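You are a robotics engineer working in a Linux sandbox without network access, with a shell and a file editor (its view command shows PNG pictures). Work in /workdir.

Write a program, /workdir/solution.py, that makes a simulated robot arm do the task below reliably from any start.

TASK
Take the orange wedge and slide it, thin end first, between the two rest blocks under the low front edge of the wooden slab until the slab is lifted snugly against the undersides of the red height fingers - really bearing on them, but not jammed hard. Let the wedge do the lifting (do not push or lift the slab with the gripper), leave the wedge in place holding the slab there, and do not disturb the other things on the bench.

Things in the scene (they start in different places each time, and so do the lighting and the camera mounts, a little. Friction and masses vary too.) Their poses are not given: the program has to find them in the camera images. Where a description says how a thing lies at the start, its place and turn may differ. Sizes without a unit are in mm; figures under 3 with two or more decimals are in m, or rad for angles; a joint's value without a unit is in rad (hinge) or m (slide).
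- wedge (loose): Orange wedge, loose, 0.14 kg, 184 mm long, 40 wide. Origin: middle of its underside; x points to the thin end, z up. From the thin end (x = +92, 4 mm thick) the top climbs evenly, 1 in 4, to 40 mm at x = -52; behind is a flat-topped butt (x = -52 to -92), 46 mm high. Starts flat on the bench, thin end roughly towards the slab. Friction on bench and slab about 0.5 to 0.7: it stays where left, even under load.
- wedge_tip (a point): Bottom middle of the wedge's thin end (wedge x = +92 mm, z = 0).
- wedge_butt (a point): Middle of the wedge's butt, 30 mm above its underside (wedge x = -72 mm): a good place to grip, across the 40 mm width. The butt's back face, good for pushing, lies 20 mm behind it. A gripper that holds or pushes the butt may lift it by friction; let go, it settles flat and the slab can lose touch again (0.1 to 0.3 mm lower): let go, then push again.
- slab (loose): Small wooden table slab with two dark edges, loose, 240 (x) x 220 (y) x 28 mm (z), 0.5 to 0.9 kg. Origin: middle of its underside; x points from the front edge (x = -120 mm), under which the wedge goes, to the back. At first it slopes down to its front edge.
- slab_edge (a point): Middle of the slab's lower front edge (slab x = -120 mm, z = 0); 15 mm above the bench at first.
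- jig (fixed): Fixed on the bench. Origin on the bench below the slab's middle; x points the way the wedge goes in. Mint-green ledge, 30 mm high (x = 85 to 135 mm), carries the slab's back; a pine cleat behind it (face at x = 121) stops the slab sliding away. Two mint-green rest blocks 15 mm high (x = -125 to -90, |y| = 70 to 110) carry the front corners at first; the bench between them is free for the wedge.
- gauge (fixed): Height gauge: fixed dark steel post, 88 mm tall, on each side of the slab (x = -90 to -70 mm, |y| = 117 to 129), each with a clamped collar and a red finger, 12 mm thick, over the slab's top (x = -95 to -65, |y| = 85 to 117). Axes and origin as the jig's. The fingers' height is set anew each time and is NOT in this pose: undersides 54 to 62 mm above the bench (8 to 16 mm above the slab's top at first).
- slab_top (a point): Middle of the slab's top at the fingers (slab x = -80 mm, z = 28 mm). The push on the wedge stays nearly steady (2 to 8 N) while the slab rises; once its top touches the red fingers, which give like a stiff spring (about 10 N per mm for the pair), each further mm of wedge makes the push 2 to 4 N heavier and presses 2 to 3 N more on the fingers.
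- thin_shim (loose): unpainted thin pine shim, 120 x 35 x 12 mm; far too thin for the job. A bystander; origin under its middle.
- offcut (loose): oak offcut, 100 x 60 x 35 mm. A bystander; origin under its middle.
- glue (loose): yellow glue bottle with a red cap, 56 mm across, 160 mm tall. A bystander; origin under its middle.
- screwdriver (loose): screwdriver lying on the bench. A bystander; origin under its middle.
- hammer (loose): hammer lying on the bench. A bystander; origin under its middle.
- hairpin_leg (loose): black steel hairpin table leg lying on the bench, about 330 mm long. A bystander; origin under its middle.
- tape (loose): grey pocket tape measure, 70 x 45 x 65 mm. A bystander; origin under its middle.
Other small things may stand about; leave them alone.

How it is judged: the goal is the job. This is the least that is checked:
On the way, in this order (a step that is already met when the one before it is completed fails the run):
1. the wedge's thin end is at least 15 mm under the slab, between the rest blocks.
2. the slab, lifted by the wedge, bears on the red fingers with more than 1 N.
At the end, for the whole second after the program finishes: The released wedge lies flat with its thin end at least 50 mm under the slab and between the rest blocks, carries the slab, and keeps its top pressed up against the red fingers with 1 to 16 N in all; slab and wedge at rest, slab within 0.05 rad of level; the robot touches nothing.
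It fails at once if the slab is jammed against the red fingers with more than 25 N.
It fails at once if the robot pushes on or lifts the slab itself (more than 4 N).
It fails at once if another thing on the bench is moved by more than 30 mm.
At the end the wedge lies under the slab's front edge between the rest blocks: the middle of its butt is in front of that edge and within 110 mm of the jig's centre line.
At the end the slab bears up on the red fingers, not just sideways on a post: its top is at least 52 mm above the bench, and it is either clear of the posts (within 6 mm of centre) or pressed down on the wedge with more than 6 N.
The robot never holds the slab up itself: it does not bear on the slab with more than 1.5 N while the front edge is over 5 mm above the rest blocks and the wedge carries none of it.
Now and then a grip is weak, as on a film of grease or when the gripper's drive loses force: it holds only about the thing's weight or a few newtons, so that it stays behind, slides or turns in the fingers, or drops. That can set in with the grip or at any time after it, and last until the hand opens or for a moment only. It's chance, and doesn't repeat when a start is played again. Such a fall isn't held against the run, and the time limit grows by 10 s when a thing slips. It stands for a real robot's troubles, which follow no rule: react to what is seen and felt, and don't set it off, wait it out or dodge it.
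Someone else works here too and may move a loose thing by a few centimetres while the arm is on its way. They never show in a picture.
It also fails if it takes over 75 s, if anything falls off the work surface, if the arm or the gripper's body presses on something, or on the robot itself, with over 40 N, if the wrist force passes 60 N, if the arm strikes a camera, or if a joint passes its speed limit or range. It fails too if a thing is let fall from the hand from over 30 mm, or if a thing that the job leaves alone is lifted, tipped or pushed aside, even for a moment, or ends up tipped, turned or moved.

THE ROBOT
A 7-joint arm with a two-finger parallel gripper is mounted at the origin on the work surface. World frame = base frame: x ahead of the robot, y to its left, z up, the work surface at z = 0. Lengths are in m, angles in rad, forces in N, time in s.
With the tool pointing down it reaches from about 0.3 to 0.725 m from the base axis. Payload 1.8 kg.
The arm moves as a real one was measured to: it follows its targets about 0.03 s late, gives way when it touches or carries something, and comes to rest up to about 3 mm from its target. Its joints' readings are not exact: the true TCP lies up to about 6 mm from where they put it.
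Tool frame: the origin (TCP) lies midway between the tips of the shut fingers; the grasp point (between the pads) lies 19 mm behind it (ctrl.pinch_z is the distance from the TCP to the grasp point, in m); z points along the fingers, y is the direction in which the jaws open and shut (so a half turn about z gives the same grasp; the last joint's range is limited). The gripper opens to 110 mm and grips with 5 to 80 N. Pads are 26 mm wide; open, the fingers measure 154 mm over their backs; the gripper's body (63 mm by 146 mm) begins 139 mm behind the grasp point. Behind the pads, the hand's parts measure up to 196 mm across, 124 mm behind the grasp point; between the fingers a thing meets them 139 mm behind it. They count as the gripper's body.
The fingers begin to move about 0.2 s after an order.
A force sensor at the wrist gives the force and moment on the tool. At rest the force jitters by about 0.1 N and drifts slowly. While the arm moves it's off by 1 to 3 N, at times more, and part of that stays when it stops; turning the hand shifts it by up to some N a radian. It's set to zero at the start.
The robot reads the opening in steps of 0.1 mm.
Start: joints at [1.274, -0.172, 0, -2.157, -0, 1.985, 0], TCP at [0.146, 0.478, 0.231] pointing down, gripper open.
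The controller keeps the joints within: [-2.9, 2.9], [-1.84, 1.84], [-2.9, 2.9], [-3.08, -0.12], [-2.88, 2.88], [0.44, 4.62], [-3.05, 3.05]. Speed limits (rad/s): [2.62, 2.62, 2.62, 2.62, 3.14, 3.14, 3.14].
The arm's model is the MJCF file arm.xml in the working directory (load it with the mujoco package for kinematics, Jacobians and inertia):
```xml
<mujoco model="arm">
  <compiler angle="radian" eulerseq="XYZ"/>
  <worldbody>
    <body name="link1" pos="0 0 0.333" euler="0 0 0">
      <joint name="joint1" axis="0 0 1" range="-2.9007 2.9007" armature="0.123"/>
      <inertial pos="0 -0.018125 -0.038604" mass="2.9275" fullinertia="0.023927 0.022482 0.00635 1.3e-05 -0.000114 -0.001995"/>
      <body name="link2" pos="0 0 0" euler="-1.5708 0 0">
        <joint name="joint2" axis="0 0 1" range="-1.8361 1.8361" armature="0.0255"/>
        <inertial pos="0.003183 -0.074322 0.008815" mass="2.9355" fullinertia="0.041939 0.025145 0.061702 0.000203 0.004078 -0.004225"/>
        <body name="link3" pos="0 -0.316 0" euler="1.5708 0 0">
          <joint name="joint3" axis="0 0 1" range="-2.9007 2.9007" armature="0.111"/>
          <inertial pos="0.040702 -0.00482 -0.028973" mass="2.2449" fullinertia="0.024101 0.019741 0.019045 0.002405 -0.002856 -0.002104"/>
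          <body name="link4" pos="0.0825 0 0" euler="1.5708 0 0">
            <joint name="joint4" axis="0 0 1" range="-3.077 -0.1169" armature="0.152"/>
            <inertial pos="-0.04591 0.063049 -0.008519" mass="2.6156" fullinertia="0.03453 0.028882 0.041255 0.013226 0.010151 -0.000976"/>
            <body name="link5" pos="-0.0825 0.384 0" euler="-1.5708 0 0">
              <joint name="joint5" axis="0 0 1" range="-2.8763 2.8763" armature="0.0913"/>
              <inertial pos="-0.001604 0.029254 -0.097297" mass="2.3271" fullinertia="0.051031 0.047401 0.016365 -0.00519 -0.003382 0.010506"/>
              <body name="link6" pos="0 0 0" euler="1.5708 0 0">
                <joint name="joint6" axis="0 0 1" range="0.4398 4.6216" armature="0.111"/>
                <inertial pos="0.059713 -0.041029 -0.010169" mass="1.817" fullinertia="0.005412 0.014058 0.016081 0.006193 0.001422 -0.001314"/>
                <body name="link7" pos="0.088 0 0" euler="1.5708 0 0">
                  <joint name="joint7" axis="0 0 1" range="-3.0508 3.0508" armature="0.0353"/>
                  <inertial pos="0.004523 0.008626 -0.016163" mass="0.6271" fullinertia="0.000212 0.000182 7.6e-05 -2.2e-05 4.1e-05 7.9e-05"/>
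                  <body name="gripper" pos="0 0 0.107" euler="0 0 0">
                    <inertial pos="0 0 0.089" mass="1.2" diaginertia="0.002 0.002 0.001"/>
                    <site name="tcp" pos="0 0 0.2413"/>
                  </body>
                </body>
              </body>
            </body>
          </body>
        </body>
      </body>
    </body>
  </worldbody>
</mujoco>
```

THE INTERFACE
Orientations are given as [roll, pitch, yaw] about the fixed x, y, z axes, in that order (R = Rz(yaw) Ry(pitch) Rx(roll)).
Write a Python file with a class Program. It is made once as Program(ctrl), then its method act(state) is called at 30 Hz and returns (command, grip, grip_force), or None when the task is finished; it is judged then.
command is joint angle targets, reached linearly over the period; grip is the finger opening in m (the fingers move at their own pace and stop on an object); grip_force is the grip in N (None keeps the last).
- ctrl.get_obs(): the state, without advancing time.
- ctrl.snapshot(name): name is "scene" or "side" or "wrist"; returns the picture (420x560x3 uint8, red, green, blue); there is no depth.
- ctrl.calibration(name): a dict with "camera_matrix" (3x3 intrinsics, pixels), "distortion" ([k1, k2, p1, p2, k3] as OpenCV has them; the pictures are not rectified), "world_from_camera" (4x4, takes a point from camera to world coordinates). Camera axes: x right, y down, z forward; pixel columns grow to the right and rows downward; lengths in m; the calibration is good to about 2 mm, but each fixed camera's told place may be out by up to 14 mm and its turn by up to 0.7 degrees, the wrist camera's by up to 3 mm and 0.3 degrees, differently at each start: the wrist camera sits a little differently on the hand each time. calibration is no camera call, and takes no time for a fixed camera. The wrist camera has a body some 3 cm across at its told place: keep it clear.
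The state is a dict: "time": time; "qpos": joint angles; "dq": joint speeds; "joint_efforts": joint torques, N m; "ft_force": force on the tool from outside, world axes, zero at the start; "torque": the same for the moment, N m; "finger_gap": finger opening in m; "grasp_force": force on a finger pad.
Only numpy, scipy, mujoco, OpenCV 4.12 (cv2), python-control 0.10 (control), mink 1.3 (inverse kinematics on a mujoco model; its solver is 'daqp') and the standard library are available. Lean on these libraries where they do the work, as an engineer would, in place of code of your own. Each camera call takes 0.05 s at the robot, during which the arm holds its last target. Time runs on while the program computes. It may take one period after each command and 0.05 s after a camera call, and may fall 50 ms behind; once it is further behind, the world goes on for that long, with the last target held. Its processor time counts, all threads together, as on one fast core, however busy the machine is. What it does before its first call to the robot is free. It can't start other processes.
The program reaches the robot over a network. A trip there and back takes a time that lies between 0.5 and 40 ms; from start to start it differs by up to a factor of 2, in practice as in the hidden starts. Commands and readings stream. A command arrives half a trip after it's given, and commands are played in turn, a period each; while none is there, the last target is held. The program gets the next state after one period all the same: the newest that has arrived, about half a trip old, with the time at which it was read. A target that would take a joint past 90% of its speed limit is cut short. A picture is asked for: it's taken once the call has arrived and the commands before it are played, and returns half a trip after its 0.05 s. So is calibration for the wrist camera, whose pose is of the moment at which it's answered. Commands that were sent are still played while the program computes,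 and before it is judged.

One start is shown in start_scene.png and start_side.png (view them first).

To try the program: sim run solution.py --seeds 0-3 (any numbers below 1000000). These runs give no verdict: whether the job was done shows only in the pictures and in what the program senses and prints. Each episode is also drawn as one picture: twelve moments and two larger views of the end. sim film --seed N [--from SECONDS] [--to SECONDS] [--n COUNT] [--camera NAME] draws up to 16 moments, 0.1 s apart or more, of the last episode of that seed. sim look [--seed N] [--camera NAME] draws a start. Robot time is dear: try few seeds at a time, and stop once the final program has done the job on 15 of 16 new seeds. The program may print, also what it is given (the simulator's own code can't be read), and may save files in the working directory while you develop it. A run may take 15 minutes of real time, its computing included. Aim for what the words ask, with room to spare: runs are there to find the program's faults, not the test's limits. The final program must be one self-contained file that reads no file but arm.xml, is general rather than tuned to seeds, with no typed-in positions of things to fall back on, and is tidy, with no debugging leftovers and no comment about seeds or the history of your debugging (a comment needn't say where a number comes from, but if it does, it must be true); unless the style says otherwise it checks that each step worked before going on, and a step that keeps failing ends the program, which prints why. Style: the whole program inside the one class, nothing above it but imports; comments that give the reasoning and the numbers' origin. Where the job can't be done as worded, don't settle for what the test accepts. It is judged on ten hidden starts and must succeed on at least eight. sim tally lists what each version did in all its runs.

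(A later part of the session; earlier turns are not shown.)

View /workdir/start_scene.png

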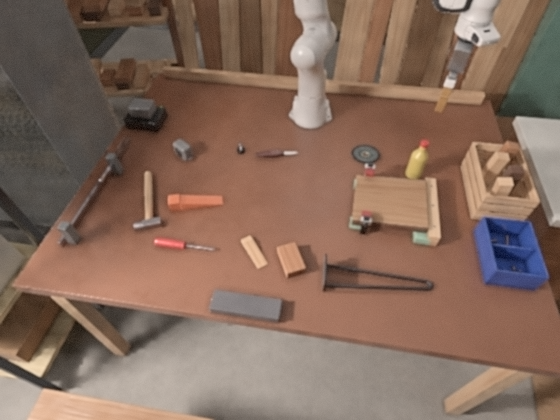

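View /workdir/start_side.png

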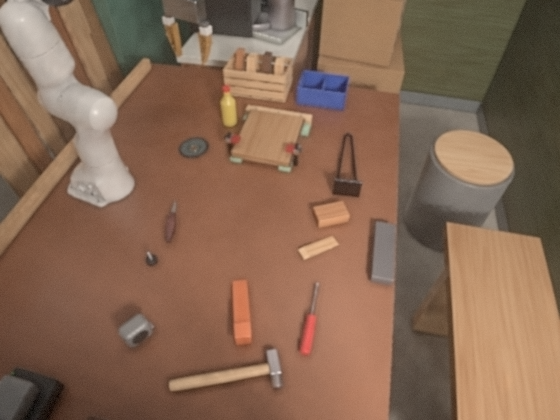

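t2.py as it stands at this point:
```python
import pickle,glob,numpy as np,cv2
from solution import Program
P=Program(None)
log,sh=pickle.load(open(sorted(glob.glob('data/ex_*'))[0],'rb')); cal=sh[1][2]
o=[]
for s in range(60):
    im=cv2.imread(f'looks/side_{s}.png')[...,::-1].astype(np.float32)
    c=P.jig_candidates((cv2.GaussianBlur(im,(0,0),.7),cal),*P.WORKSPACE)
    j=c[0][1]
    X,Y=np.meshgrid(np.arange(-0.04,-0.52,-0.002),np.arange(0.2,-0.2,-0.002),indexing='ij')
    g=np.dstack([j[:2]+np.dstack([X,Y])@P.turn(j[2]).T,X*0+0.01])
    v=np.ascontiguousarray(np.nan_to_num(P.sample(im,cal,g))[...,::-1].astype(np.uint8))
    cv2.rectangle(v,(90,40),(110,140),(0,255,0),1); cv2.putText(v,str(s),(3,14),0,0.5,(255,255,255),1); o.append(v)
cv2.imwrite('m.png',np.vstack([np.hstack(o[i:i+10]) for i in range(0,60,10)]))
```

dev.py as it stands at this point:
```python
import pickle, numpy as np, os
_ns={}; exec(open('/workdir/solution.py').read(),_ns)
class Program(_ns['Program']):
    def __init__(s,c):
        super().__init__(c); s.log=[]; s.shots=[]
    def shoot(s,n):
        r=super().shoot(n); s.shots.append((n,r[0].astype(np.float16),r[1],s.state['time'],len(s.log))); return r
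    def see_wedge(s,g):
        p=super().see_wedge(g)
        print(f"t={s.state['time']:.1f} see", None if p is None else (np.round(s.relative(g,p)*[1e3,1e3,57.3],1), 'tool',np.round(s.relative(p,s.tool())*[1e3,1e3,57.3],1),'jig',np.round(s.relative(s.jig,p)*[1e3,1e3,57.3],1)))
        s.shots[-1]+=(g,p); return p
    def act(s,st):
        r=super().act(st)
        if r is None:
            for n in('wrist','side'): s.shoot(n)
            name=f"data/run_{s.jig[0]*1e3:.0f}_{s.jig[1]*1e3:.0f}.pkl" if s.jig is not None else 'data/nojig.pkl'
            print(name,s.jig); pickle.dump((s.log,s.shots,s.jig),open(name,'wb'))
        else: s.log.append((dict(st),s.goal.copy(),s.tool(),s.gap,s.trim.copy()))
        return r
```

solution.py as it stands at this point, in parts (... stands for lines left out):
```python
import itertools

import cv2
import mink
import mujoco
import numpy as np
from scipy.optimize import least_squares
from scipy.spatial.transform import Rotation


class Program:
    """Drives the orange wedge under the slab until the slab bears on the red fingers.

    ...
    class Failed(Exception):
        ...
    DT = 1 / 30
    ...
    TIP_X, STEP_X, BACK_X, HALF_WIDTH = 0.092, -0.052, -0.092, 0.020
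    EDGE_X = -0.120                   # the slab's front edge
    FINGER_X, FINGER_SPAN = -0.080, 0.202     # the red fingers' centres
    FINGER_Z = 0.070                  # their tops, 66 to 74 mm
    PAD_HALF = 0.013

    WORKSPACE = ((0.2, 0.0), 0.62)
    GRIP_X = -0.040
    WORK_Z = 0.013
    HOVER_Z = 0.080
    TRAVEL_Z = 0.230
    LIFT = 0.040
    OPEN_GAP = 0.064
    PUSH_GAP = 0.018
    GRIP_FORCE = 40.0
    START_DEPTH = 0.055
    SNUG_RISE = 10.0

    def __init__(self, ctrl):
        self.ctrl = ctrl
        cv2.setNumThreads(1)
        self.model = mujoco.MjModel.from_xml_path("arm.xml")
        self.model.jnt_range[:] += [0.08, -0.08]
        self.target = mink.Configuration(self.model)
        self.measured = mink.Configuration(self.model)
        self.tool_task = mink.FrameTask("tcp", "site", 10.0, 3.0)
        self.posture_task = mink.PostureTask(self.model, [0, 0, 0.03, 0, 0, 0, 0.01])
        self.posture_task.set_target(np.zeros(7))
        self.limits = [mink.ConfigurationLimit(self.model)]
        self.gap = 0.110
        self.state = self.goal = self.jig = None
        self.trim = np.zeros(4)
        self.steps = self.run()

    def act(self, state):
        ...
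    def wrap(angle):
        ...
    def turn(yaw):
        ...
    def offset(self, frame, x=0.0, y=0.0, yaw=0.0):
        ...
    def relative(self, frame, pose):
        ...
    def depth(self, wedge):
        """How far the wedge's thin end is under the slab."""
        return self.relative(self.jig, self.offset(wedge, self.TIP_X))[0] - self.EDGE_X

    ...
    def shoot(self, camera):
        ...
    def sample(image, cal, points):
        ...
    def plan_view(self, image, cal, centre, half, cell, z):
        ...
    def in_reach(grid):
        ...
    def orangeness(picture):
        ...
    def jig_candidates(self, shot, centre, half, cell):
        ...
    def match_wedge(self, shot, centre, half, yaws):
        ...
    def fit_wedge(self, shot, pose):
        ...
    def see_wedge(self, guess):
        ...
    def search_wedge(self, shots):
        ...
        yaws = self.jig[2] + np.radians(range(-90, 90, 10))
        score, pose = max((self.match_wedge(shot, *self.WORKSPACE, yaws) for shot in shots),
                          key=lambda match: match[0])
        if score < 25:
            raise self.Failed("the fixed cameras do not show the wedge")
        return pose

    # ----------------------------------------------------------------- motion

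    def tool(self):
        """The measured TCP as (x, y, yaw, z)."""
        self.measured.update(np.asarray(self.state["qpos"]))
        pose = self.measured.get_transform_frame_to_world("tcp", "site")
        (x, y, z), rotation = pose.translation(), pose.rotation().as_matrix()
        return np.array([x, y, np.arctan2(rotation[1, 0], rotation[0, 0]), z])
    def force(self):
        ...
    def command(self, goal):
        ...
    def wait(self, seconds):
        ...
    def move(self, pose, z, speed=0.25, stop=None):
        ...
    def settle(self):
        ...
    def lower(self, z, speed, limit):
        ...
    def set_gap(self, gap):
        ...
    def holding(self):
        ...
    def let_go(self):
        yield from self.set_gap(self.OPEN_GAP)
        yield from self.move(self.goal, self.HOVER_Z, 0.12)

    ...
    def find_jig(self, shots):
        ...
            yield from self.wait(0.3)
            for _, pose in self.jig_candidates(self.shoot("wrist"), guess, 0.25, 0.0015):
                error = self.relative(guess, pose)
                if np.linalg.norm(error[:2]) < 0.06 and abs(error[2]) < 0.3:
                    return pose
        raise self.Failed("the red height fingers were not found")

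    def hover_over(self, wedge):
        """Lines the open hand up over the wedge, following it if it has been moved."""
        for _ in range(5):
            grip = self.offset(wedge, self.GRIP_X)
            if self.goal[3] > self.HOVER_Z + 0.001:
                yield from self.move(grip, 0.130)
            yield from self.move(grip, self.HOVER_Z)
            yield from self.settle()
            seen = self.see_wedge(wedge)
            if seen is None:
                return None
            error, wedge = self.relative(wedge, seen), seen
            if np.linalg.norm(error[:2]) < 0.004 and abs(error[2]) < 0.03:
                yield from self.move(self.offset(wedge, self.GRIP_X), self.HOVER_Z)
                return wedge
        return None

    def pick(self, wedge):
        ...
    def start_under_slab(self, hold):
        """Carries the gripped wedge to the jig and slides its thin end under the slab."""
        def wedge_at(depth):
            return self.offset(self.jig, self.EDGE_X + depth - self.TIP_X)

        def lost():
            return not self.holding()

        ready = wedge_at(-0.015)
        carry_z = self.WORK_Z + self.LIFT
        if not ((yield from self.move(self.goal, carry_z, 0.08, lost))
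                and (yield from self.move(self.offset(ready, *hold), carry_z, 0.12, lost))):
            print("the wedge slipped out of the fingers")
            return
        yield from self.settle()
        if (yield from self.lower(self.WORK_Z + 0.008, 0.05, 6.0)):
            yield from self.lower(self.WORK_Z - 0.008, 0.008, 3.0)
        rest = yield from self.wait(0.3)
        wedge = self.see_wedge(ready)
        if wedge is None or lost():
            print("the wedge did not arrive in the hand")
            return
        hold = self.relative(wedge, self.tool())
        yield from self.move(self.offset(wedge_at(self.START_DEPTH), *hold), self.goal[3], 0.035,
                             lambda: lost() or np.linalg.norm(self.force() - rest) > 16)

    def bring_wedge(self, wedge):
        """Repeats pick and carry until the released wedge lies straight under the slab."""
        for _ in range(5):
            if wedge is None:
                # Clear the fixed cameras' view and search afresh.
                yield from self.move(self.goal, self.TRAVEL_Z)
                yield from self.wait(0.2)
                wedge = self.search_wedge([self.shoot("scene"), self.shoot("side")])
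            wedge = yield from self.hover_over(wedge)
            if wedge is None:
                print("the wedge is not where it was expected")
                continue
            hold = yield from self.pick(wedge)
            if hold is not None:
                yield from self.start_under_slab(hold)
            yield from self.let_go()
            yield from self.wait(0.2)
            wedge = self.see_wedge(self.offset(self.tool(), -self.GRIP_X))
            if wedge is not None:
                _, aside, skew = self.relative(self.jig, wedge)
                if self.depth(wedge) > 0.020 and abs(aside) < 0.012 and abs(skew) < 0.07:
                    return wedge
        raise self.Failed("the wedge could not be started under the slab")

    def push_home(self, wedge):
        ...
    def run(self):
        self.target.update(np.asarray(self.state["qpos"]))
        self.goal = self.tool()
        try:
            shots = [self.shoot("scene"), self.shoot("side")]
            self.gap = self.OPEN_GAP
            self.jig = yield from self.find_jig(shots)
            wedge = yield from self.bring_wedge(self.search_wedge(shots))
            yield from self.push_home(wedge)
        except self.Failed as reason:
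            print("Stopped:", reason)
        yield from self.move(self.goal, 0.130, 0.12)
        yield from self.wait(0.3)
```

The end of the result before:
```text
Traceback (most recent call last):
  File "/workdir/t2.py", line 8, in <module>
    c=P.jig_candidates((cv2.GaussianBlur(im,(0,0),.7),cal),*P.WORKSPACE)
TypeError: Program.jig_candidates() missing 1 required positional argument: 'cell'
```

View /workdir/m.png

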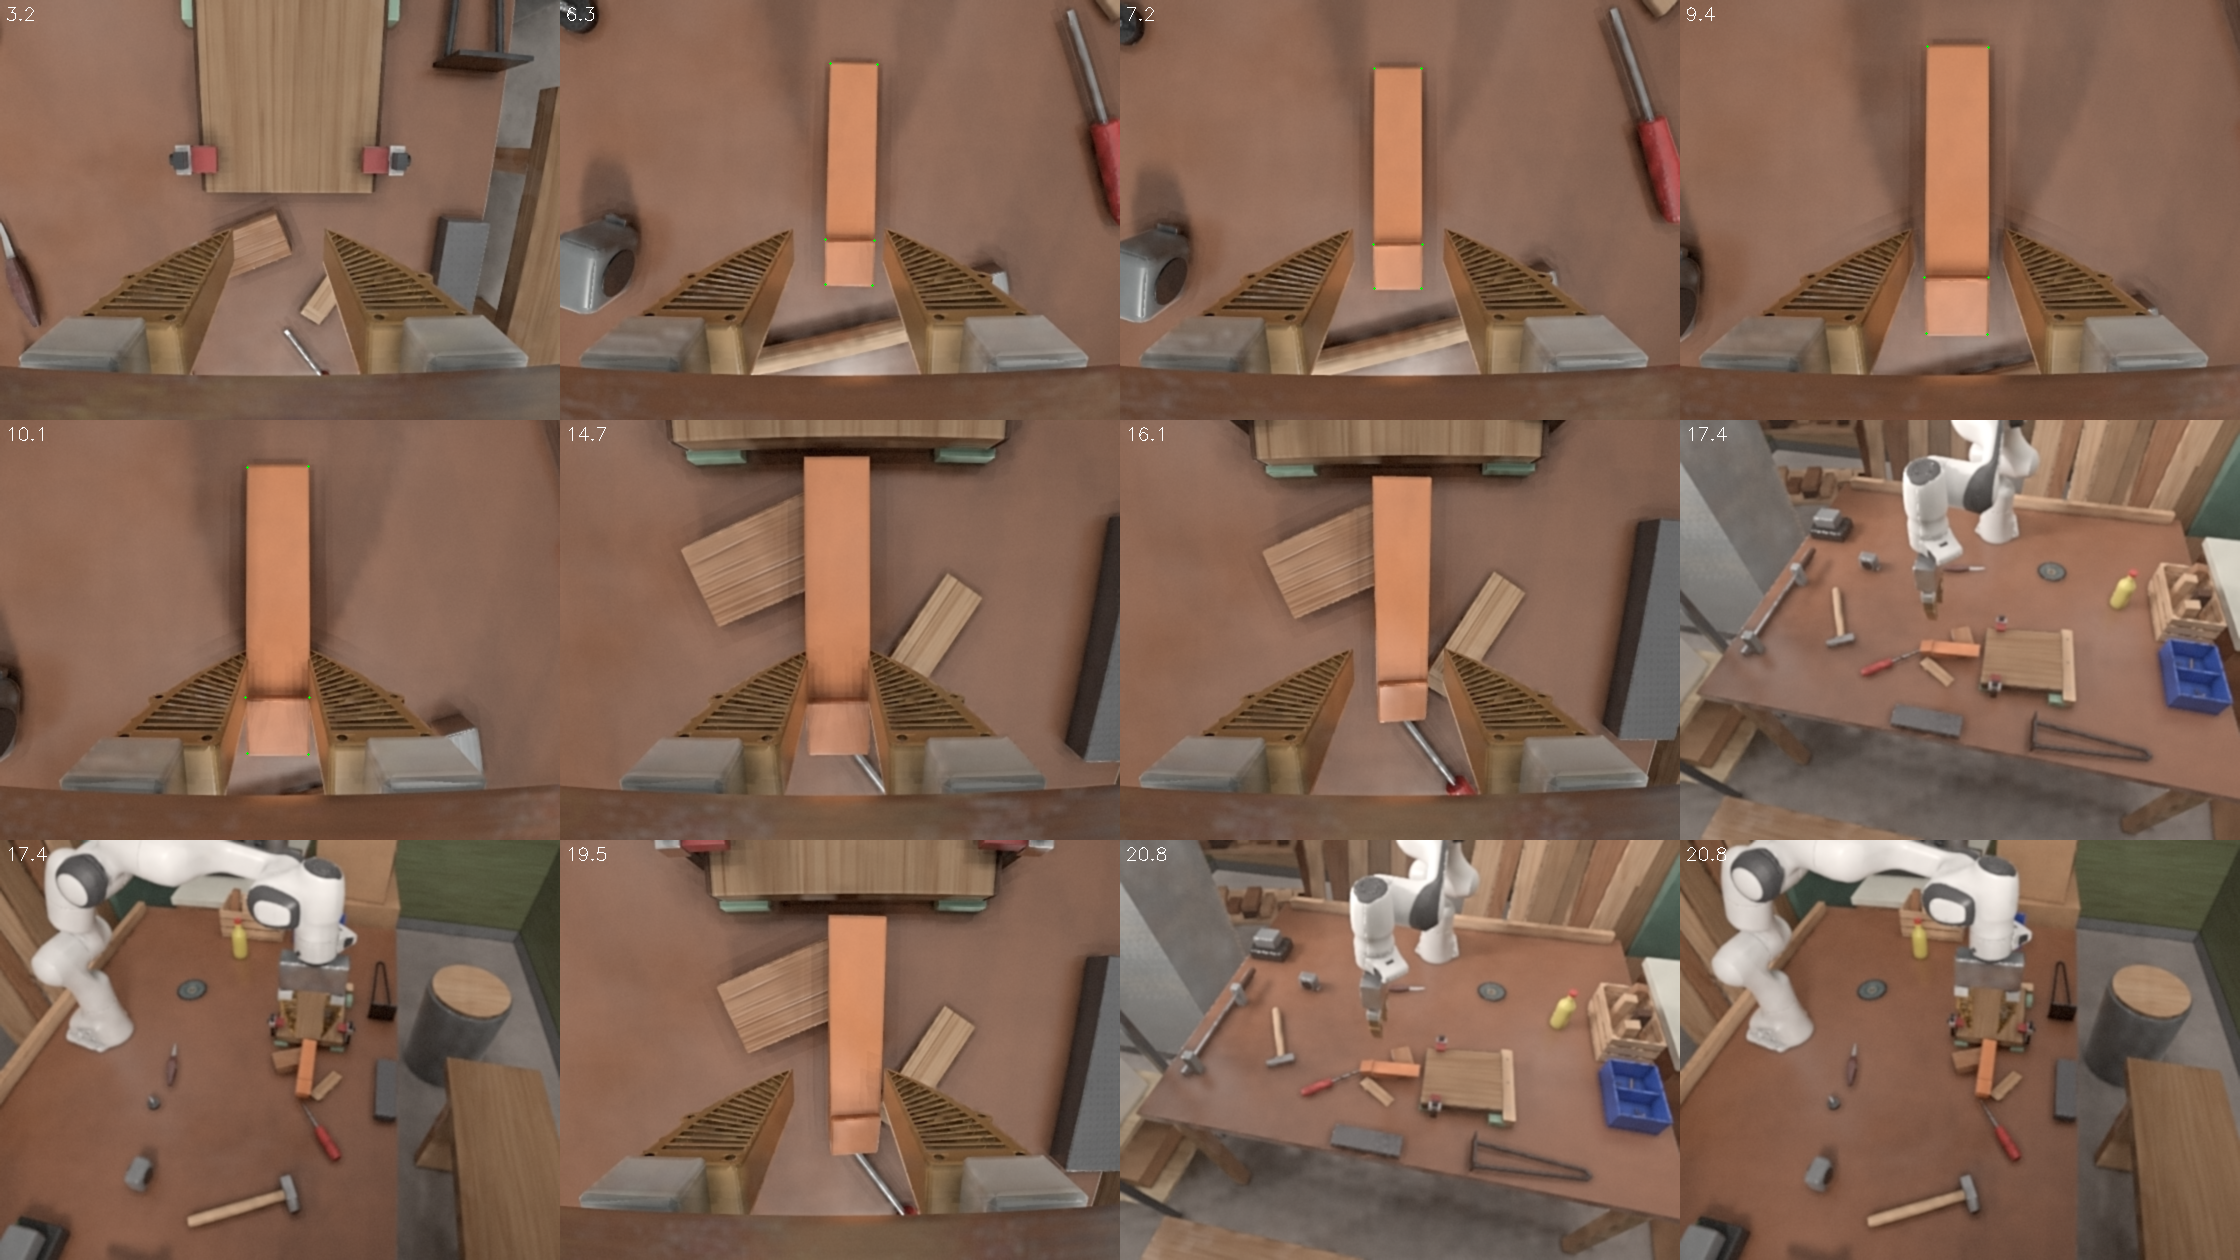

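```bash
cd /workdir; sed -i 's/\*P.WORKSPACE)/*P.WORKSPACE,0.003)/' t2.py; python t2.py
```

View /workdir/m.png

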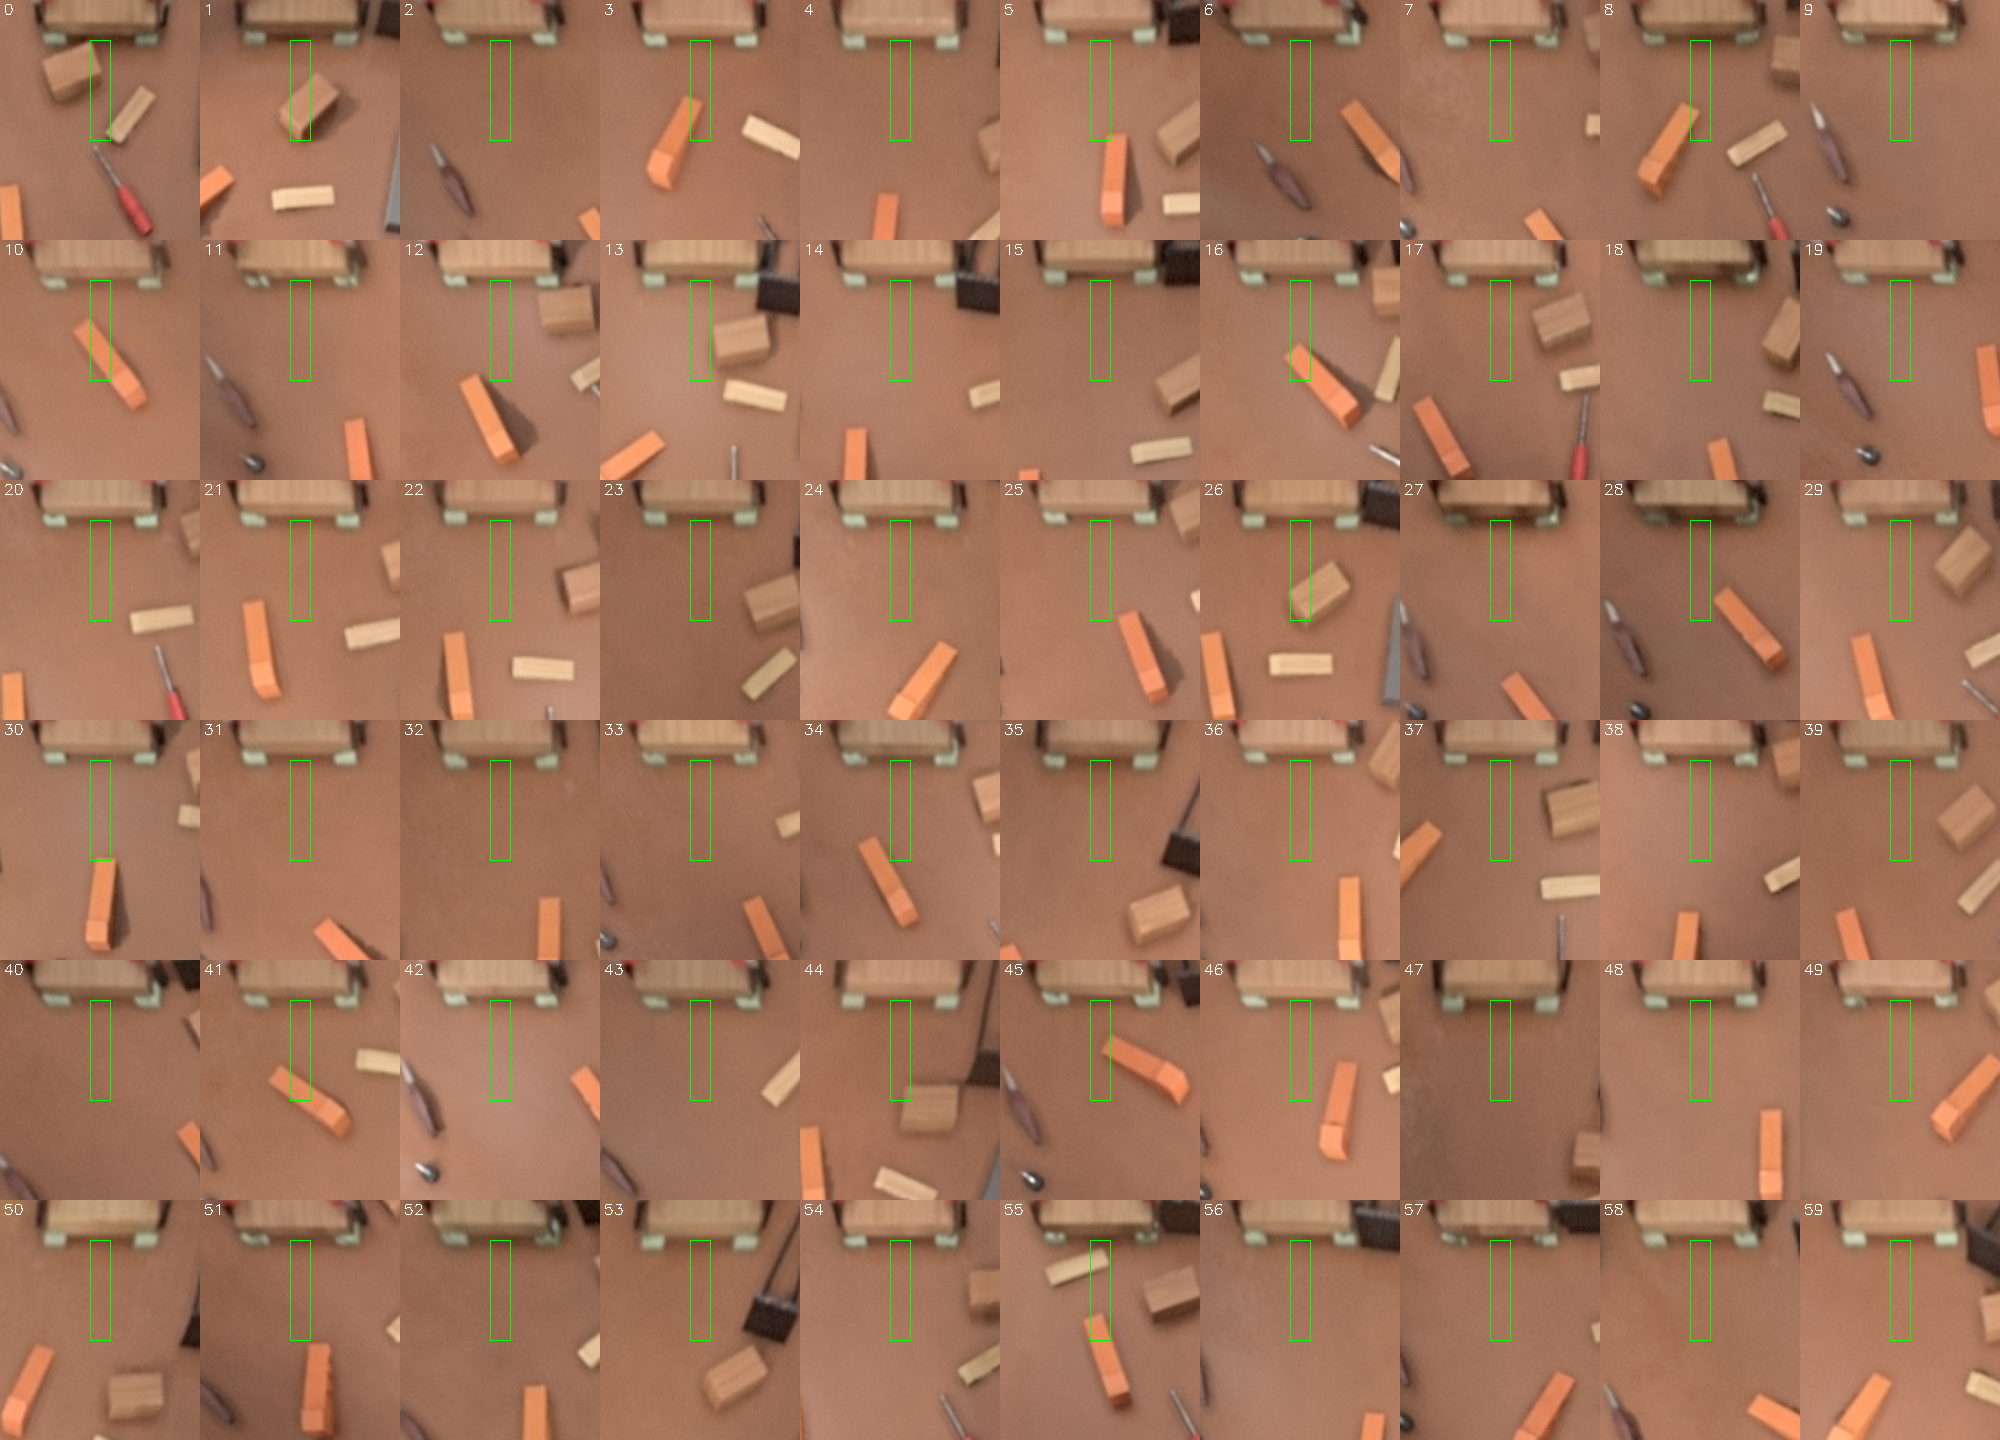

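```bash
cd /workdir; cat > t3.py <<'E'
import pickle,glob,numpy as np,cv2
ims=[]
for f in sorted(glob.glob('data/ex_*')):
    log,sh=pickle.load(open(f,'rb')); ims+=[cv2.GaussianBlur(sh[i][1].astype(np.float32),(0,0),.7) for i in (4,5)]
for f in sorted(glob.glob('data/run_*')):
    log,sh,j=pickle.load(open(f,'rb')); ims+=[sh[8][1].astype(np.float32)]
rows=[]
for im in ims:
    im=im[:250]; r,g,b=cv2.split(cv2.GaussianBlur(im,(0,0),1.2))
    hue=np.degrees(np.arctan2(np.sqrt(3)*(g-b),2*r-g-b)); sat=(r-b)/(r+g+b)
    h0=np.median(hue); s0=np.median(sat); print(h0,s0)
    G=lambda x,a,b:cv2.applyColorMap(np.clip((x-a)/(b-a)*255,0,255).astype(np.uint8),cv2.COLORMAP_JET)
    L=np.log(r+g+b); e=np.hypot(cv2.Sobel(L,-1,1,0),cv2.Sobel(L,-1,0,1))/8
    rows.append(np.hstack([im[...,::-1].astype(np.uint8),G(hue-h0,-12,12),G(sat/s0,0,2),G(e,0,0.06)]))
cv2.imwrite('m.png',np.vstack(rows))
E
python t3.py
```

View /workdir/m.png

```text
18.840857469311644 0.16591054
18.922281938472466 0.17548625
19.52071700226685 0.14912334
19.614235049677973 0.15377402
19.519633297689136 0.15707083
19.334209160388703 0.16157335
19.446541348684946 0.15402323
19.52424537597733 0.15886799
```

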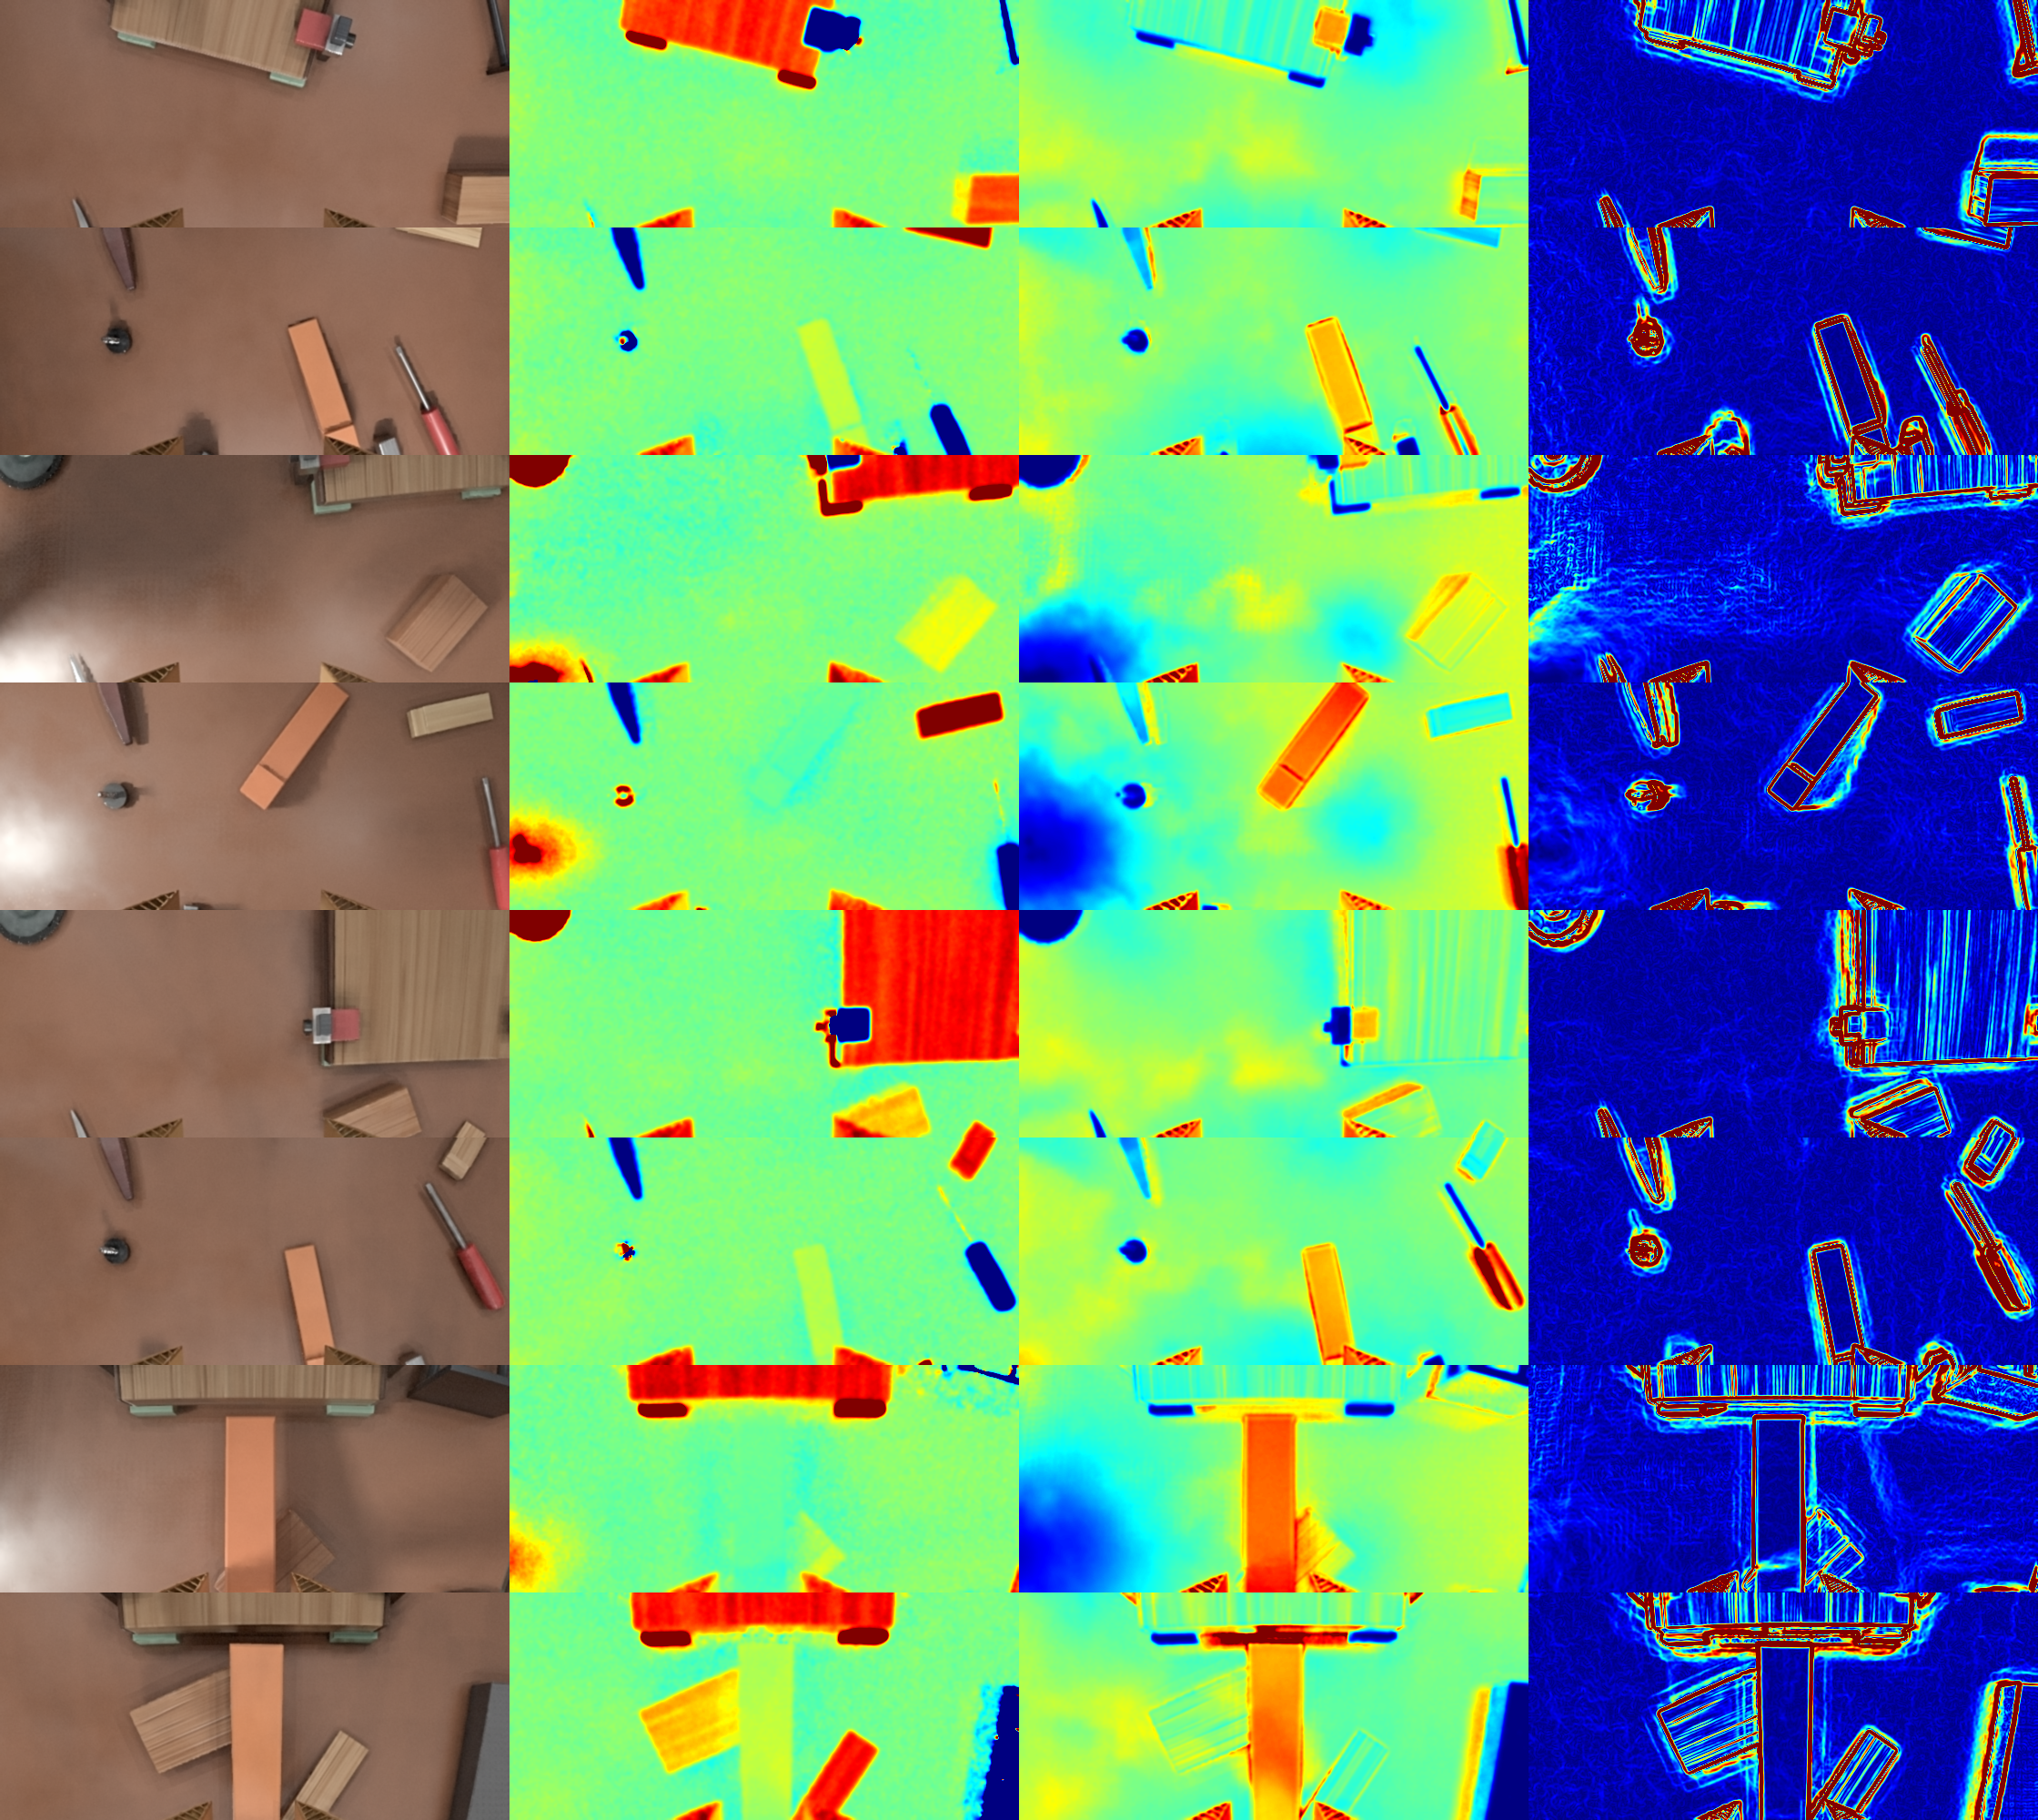

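```bash
cd /workdir; python - <<'E'
s=open('solution.py').read()
s=s.replace('''    # ----------------------------------------------------------------- motion
''','''    def map_clearance(self, shot):
        """Distance to the nearest thing before the slab, on a grid in the jig's frame."""
        picture, cal = shot
        r, g, b = cv2.split(cv2.GaussianBlur(picture, (0, 0), 1.0))
        total = r + g + b + 1
        orange = self.orangeness(picture)
        cues = (np.degrees(np.arctan2(np.sqrt(3) * (g - b), 2 * r - g - b)), (r - b) / total,
                np.hypot(*np.gradient(np.log(total))), orange)
        x, y = np.meshgrid(self.MAP_X, self.MAP_Y, indexing="ij")
        grid = np.dstack([self.jig[:2] + np.dstack([x, y]) @ self.turn(self.jig[2]).T, 0 * x])
        hue, colour, edge, orange = (self.sample(cue, cal, grid) for cue in cues)
        # Shadows keep the bench's hue to about a degree; wood differs by 3 degrees or more
        # and steel is grey. Glare shifts both too, but has no crisp outline.
        off_hue = abs(hue - np.nanmedian(hue))
        odd = (off_hue > 1.8) | (colour < 0.6 * np.nanmedian(colour))
        wedge = (orange > np.nanmedian(orange) + 50) & (off_hue < 5)
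        wedge = ndimage.binary_dilation(ndimage.binary_opening(wedge, iterations=4), iterations=5)
        things = (ndimage.binary_opening(odd) & ~wedge & (x < self.EDGE_X - 0.008)
                  & ndimage.binary_dilation(edge > 0.035, iterations=6))
        rest_blocks = (x > -0.125) & (x < -0.090) & (abs(y) > 0.070)
        return ndimage.distance_transform_edt(~(things | rest_blocks), self.MAP_CELL)

    def choose_lane(self, clearance):
        """The straight way in with room enough that is nearest the jig's centre line.

        Returns (room, lane); a lane is a frame on the slab's edge with x along the way in.
        """
        # What sweeps the bench: the wedge from set-down to deepest, and the fingers beside it.
        swept = np.array([(x, y) for x in np.arange(-0.198, 0.126, 0.004)
                          for y in np.linspace(-1, 1, 11) * (0.030 if -0.160 < x < -0.060 else 0.020)])
        best = (-np.inf, None, None)
        for aside, skew in itertools.product(np.arange(-24, 25) * 0.002,
                                             np.radians(np.arange(-20, 21, 2))):
            if abs(aside + 0.125 * np.sin(skew)) > 0.048:     # the tip stays between the blocks
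                continue
            cells = (swept @ self.turn(skew).T + [self.EDGE_X - self.MAP_X[0],
                                                  aside - self.MAP_Y[0]]) / self.MAP_CELL
            room = ndimage.map_coordinates(clearance, cells.T, order=1, mode="nearest").min()
            # Room beyond 15 mm gains nothing; 1 mm of it is worth 15 mm aside or 3 degrees.
            score = min(room, 0.015) - abs(aside) / 15 - 0.02 * abs(skew)
            if room > 0.003 and score > best[0]:
                best = (score, room, self.offset(self.jig, self.EDGE_X, aside, skew))
        return best[1:]

    # ----------------------------------------------------------------- motion
''')
s=s.replace("from scipy.optimize","from scipy import ndimage\nfrom scipy.optimize")
s=s.replace("    GRIP_X = -0.040","    MAP_CELL = 0.0015\n    MAP_X, MAP_Y = np.arange(-0.345, 0.01, MAP_CELL), np.arange(-0.17, 0.17, MAP_CELL)\n    GRIP_X = -0.040")
s=s.replace("self.state = self.goal = self.jig = None","self.state = self.goal = self.jig = self.lane = None")
s=s.replace("return self.relative(self.jig, self.offset(wedge, self.TIP_X))[0] - self.EDGE_X","return self.relative(self.lane, self.offset(wedge, self.TIP_X))[0]")
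s=s.replace("return self.offset(self.jig, self.EDGE_X + depth - self.TIP_X)","return self.offset(self.lane, depth - self.TIP_X)")
s=s.replace("wedge_at(-0.015)","wedge_at(-0.014)").replace("LIFT = 0.040","LIFT = 0.050").replace("HOVER_Z = 0.080","HOVER_Z = 0.080\n    RELEASE_GAP = 0.050")
s=s.replace("_, aside, skew = self.relative(self.jig, wedge)","_, aside, skew = self.relative(self.lane, wedge)")
s=s.replace('''        yield from self.set_gap(self.OPEN_GAP)
        yield from self.move(self.goal, self.HOVER_Z, 0.12)
''','''        yield from self.set_gap(max(self.gap, self.RELEASE_GAP))
        yield from self.move(self.goal, self.HOVER_Z, 0.12)
''')
s=s.replace('''        for _ in range(5):
            grip =''','''        self.gap = self.OPEN_GAP
        for _ in range(5):
            grip =''')
s=s.replace('''    def hover_over(''','''    def find_lane(self):
        """Looks at the bench before the slab, where a bystander may lie in the way."""
        clearance = 0
        for aside in (0.0, 0.05, -0.05):
            yield from self.move(self.offset(self.jig, -0.310, aside), self.TRAVEL_Z)
            yield from self.wait(0.3)
            # A thing looks wider than its footprint from any one place; more views trim it.
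            clearance = np.maximum(clearance, self.map_clearance(self.shoot("wrist")))
            room, lane = self.choose_lane(clearance)
            if lane is not None and room > 0.008:
                break
        if lane is None:
            raise self.Failed("other things block every straight way in under the slab")
        return lane

    def hover_over(''')
s=s.replace('''            self.gap = self.OPEN_GAP
            self.jig = yield from self.find_jig(shots)
''','''            self.jig = yield from self.find_jig(shots)
            self.lane = yield from self.find_lane()
''')
open('solution.py','w').write(s)
d=open('dev.py').read()
d=d.replace("    def act(","""    def choose_lane(s,c):
        r=super().choose_lane(c); print('lane',r[0],None if r[1] is None else np.round(s.relative(s.jig,r[1])*[1e3,1e3,57.3],1)); return r
    def act(""").replace("s.shots,s.jig)","s.shots,(s.jig,s.lane))")
open('dev.py','w').write(d)
E
rm data/run_*; sim run dev.py --seeds 1-3
```

```text
seed 1: ran (66.18 s, 0.23 s of it while the program computed)
  peaks (forces smoothed over 0.04 s; joint_speed as a share of its limit): {'wrist_N': 33.55, 'joint_speed': 0.46}
  printed:
    lane 0.01581413896210331 [-120.   26.  -18.]
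    t=7.0 see (array([-14.3,  11.1,   6.5]), 'tool', array([-27.1,  -7.2,  -6.4]), 'jig', array([-451.4,  200.9,  -43.5]))
    t=7.9 see (array([-0.1, -0.3, -0.1]), 'tool', array([-39.3,   0.1,   0.1]), 'jig', array([-451.6,  200.8,  -43.6]))
    t=10.1 see (array([ 0.9,  0.2, -0. ]), 'tool', array([-40. ,  -0.6,  -0. ]), 'jig', array([-450.9,  200.3,  -43.6]))
    t=10.6 see (array([ 0. ,  1.1, -0.1]), 'tool', array([-40. ,  -1.9,   0.1]), 'jig', array([-450.1,  201.1,  -43.7]))
    t=16.8 see (array([-0. ,  0.2,  0.2]), 'tool', array([-40. ,  -1.9,   0.1]), 'jig', array([-220.8,   58.9,  -17.8]))
    t=20.3 see (array([-3.1, -0.3,  0. ]), 'tool', array([-36.9,   0.4,  -0. ]), 'jig', array([-159.8,   36.8,  -17.9]))
    stop 0.12116002288592509 10.483556326308314 20.020836462582185
    again 0.1257058380587872 20.524003444378582
    again 0.13010015994960314 20.509598877961682
    data/run_642_287.pkl [0.64164055 0.28687927 1.70332452]
seed 2: ran (58.05 s, 0.22 s of it while the program computed)
  peaks (forces smoothed over 0.04 s; joint_speed as a share of its limit): {'wrist_N': 22.83, 'joint_speed': 0.46}; upsets: ['wedge was moved 19 mm at 5.0 s']
  printed:
    lane 0.045516482972585384 [-120.   -0.    0.]
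    t=6.7 see (array([-8.1, -2.8,  3.8]), 'tool', array([-30.5,   5.9,  -3.8]), 'jig', array([-548.3, -248.1,   33.8]))
    t=7.6 see (array([-0.2, -0.1, -0. ]), 'tool', array([-39.6,  -0.1,  -0. ]), 'jig', array([-548.4, -248.3,   33.8]))
    t=9.7 see (array([ 1.1, -0. , -0.1]), 'tool', array([-40. ,   0.8,   0.3]), 'jig', array([-547.5, -247.8,   33.7]))
    t=10.4 see (array([-0.3, -0.2,  0.1]), 'tool', array([-39.7,   1. ,   0.2]), 'jig', array([-547.6, -248.1,   33.8]))
    t=17.9 see (array([ 0. , -0.6,  0.1]), 'tool', array([-40.1,   1.4,   0. ]), 'jig', array([-2.26e+02, -6.00e-01,  1.00e-01]))
    t=21.4 see (array([-4. , -4.8, -0.2]), 'tool', array([-36. ,   4.7,   0.2]), 'jig', array([-1.614e+02, -2.700e+00, -1.000e-01]))
    stop 0.11084972549141552 9.201183661497133 19.511924095497747
    again 0.11192516579963012 18.78815089909908
    again 0.11255189491272327 19.41011910435168
    data/run_461_266.pkl [0.46092595 0.26635687 1.31266107]
seed 3: ran (53.63 s, 0.27 s of it while the program computed)
  peaks (forces smoothed over 0.04 s; joint_speed as a share of its limit): {'wrist_N': 15.65, 'joint_speed': 0.42}; upsets: ['wedge was moved 25 mm at 2.3 s']
  printed:
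    lane 0.04699999999999999 [-120.   -0.    0.]
    t=6.4 see (array([33.1, 27. ,  0.6]), 'tool', array([-73.4, -25.2,  -0.6]), 'jig', array([-300.8,   54.8,  -19.4]))
    t=7.5 see (array([ 0. , -0.2, -0.1]), 'tool', array([-39.7,  -0.3,   0.1]), 'jig', array([-300.9,   54.6,  -19.5]))
    t=9.6 see (array([0.6, 0.1, 0.1]), 'tool', array([-39.1,  -0.6,   0.1]), 'jig', array([-300.2,   54.6,  -19.4]))
    t=10.2 see (array([ 0.3, -1.5,  0.3]), 'tool', array([-39.4,   1. ,  -0.2]), 'jig', array([-300.5,   53.1,  -19.1]))
    t=15.0 see (array([-0.2,  1. ,  0.1]), 'tool', array([-39.3,   0.7,  -0.2]), 'jig', array([-2.262e+02,  1.000e+00,  1.000e-01]))
    t=18.5 see (array([-5.1, -3.4,  0.2]), 'tool', array([-34.8,   3.6,  -0.2]), 'jig', array([-1.63e+02, -1.50e+00,  1.00e-01]))
    stop 0.12205153815638432 5.415179347687701 15.673078824280655
    again 0.12271291523262488 14.79459422776478
    again 0.12274401893397807 15.598745391873013
    data/run_536_214.pkl [0.53639428 0.21438483 1.60707793]
seed 1 drawn, picture: /workdir/pics/film_8_1.png
seed 2 drawn, picture: /workdir/pics/film_8_2.png
seed 3 drawn, picture: /workdir/pics/film_8_3.png
3 run
```

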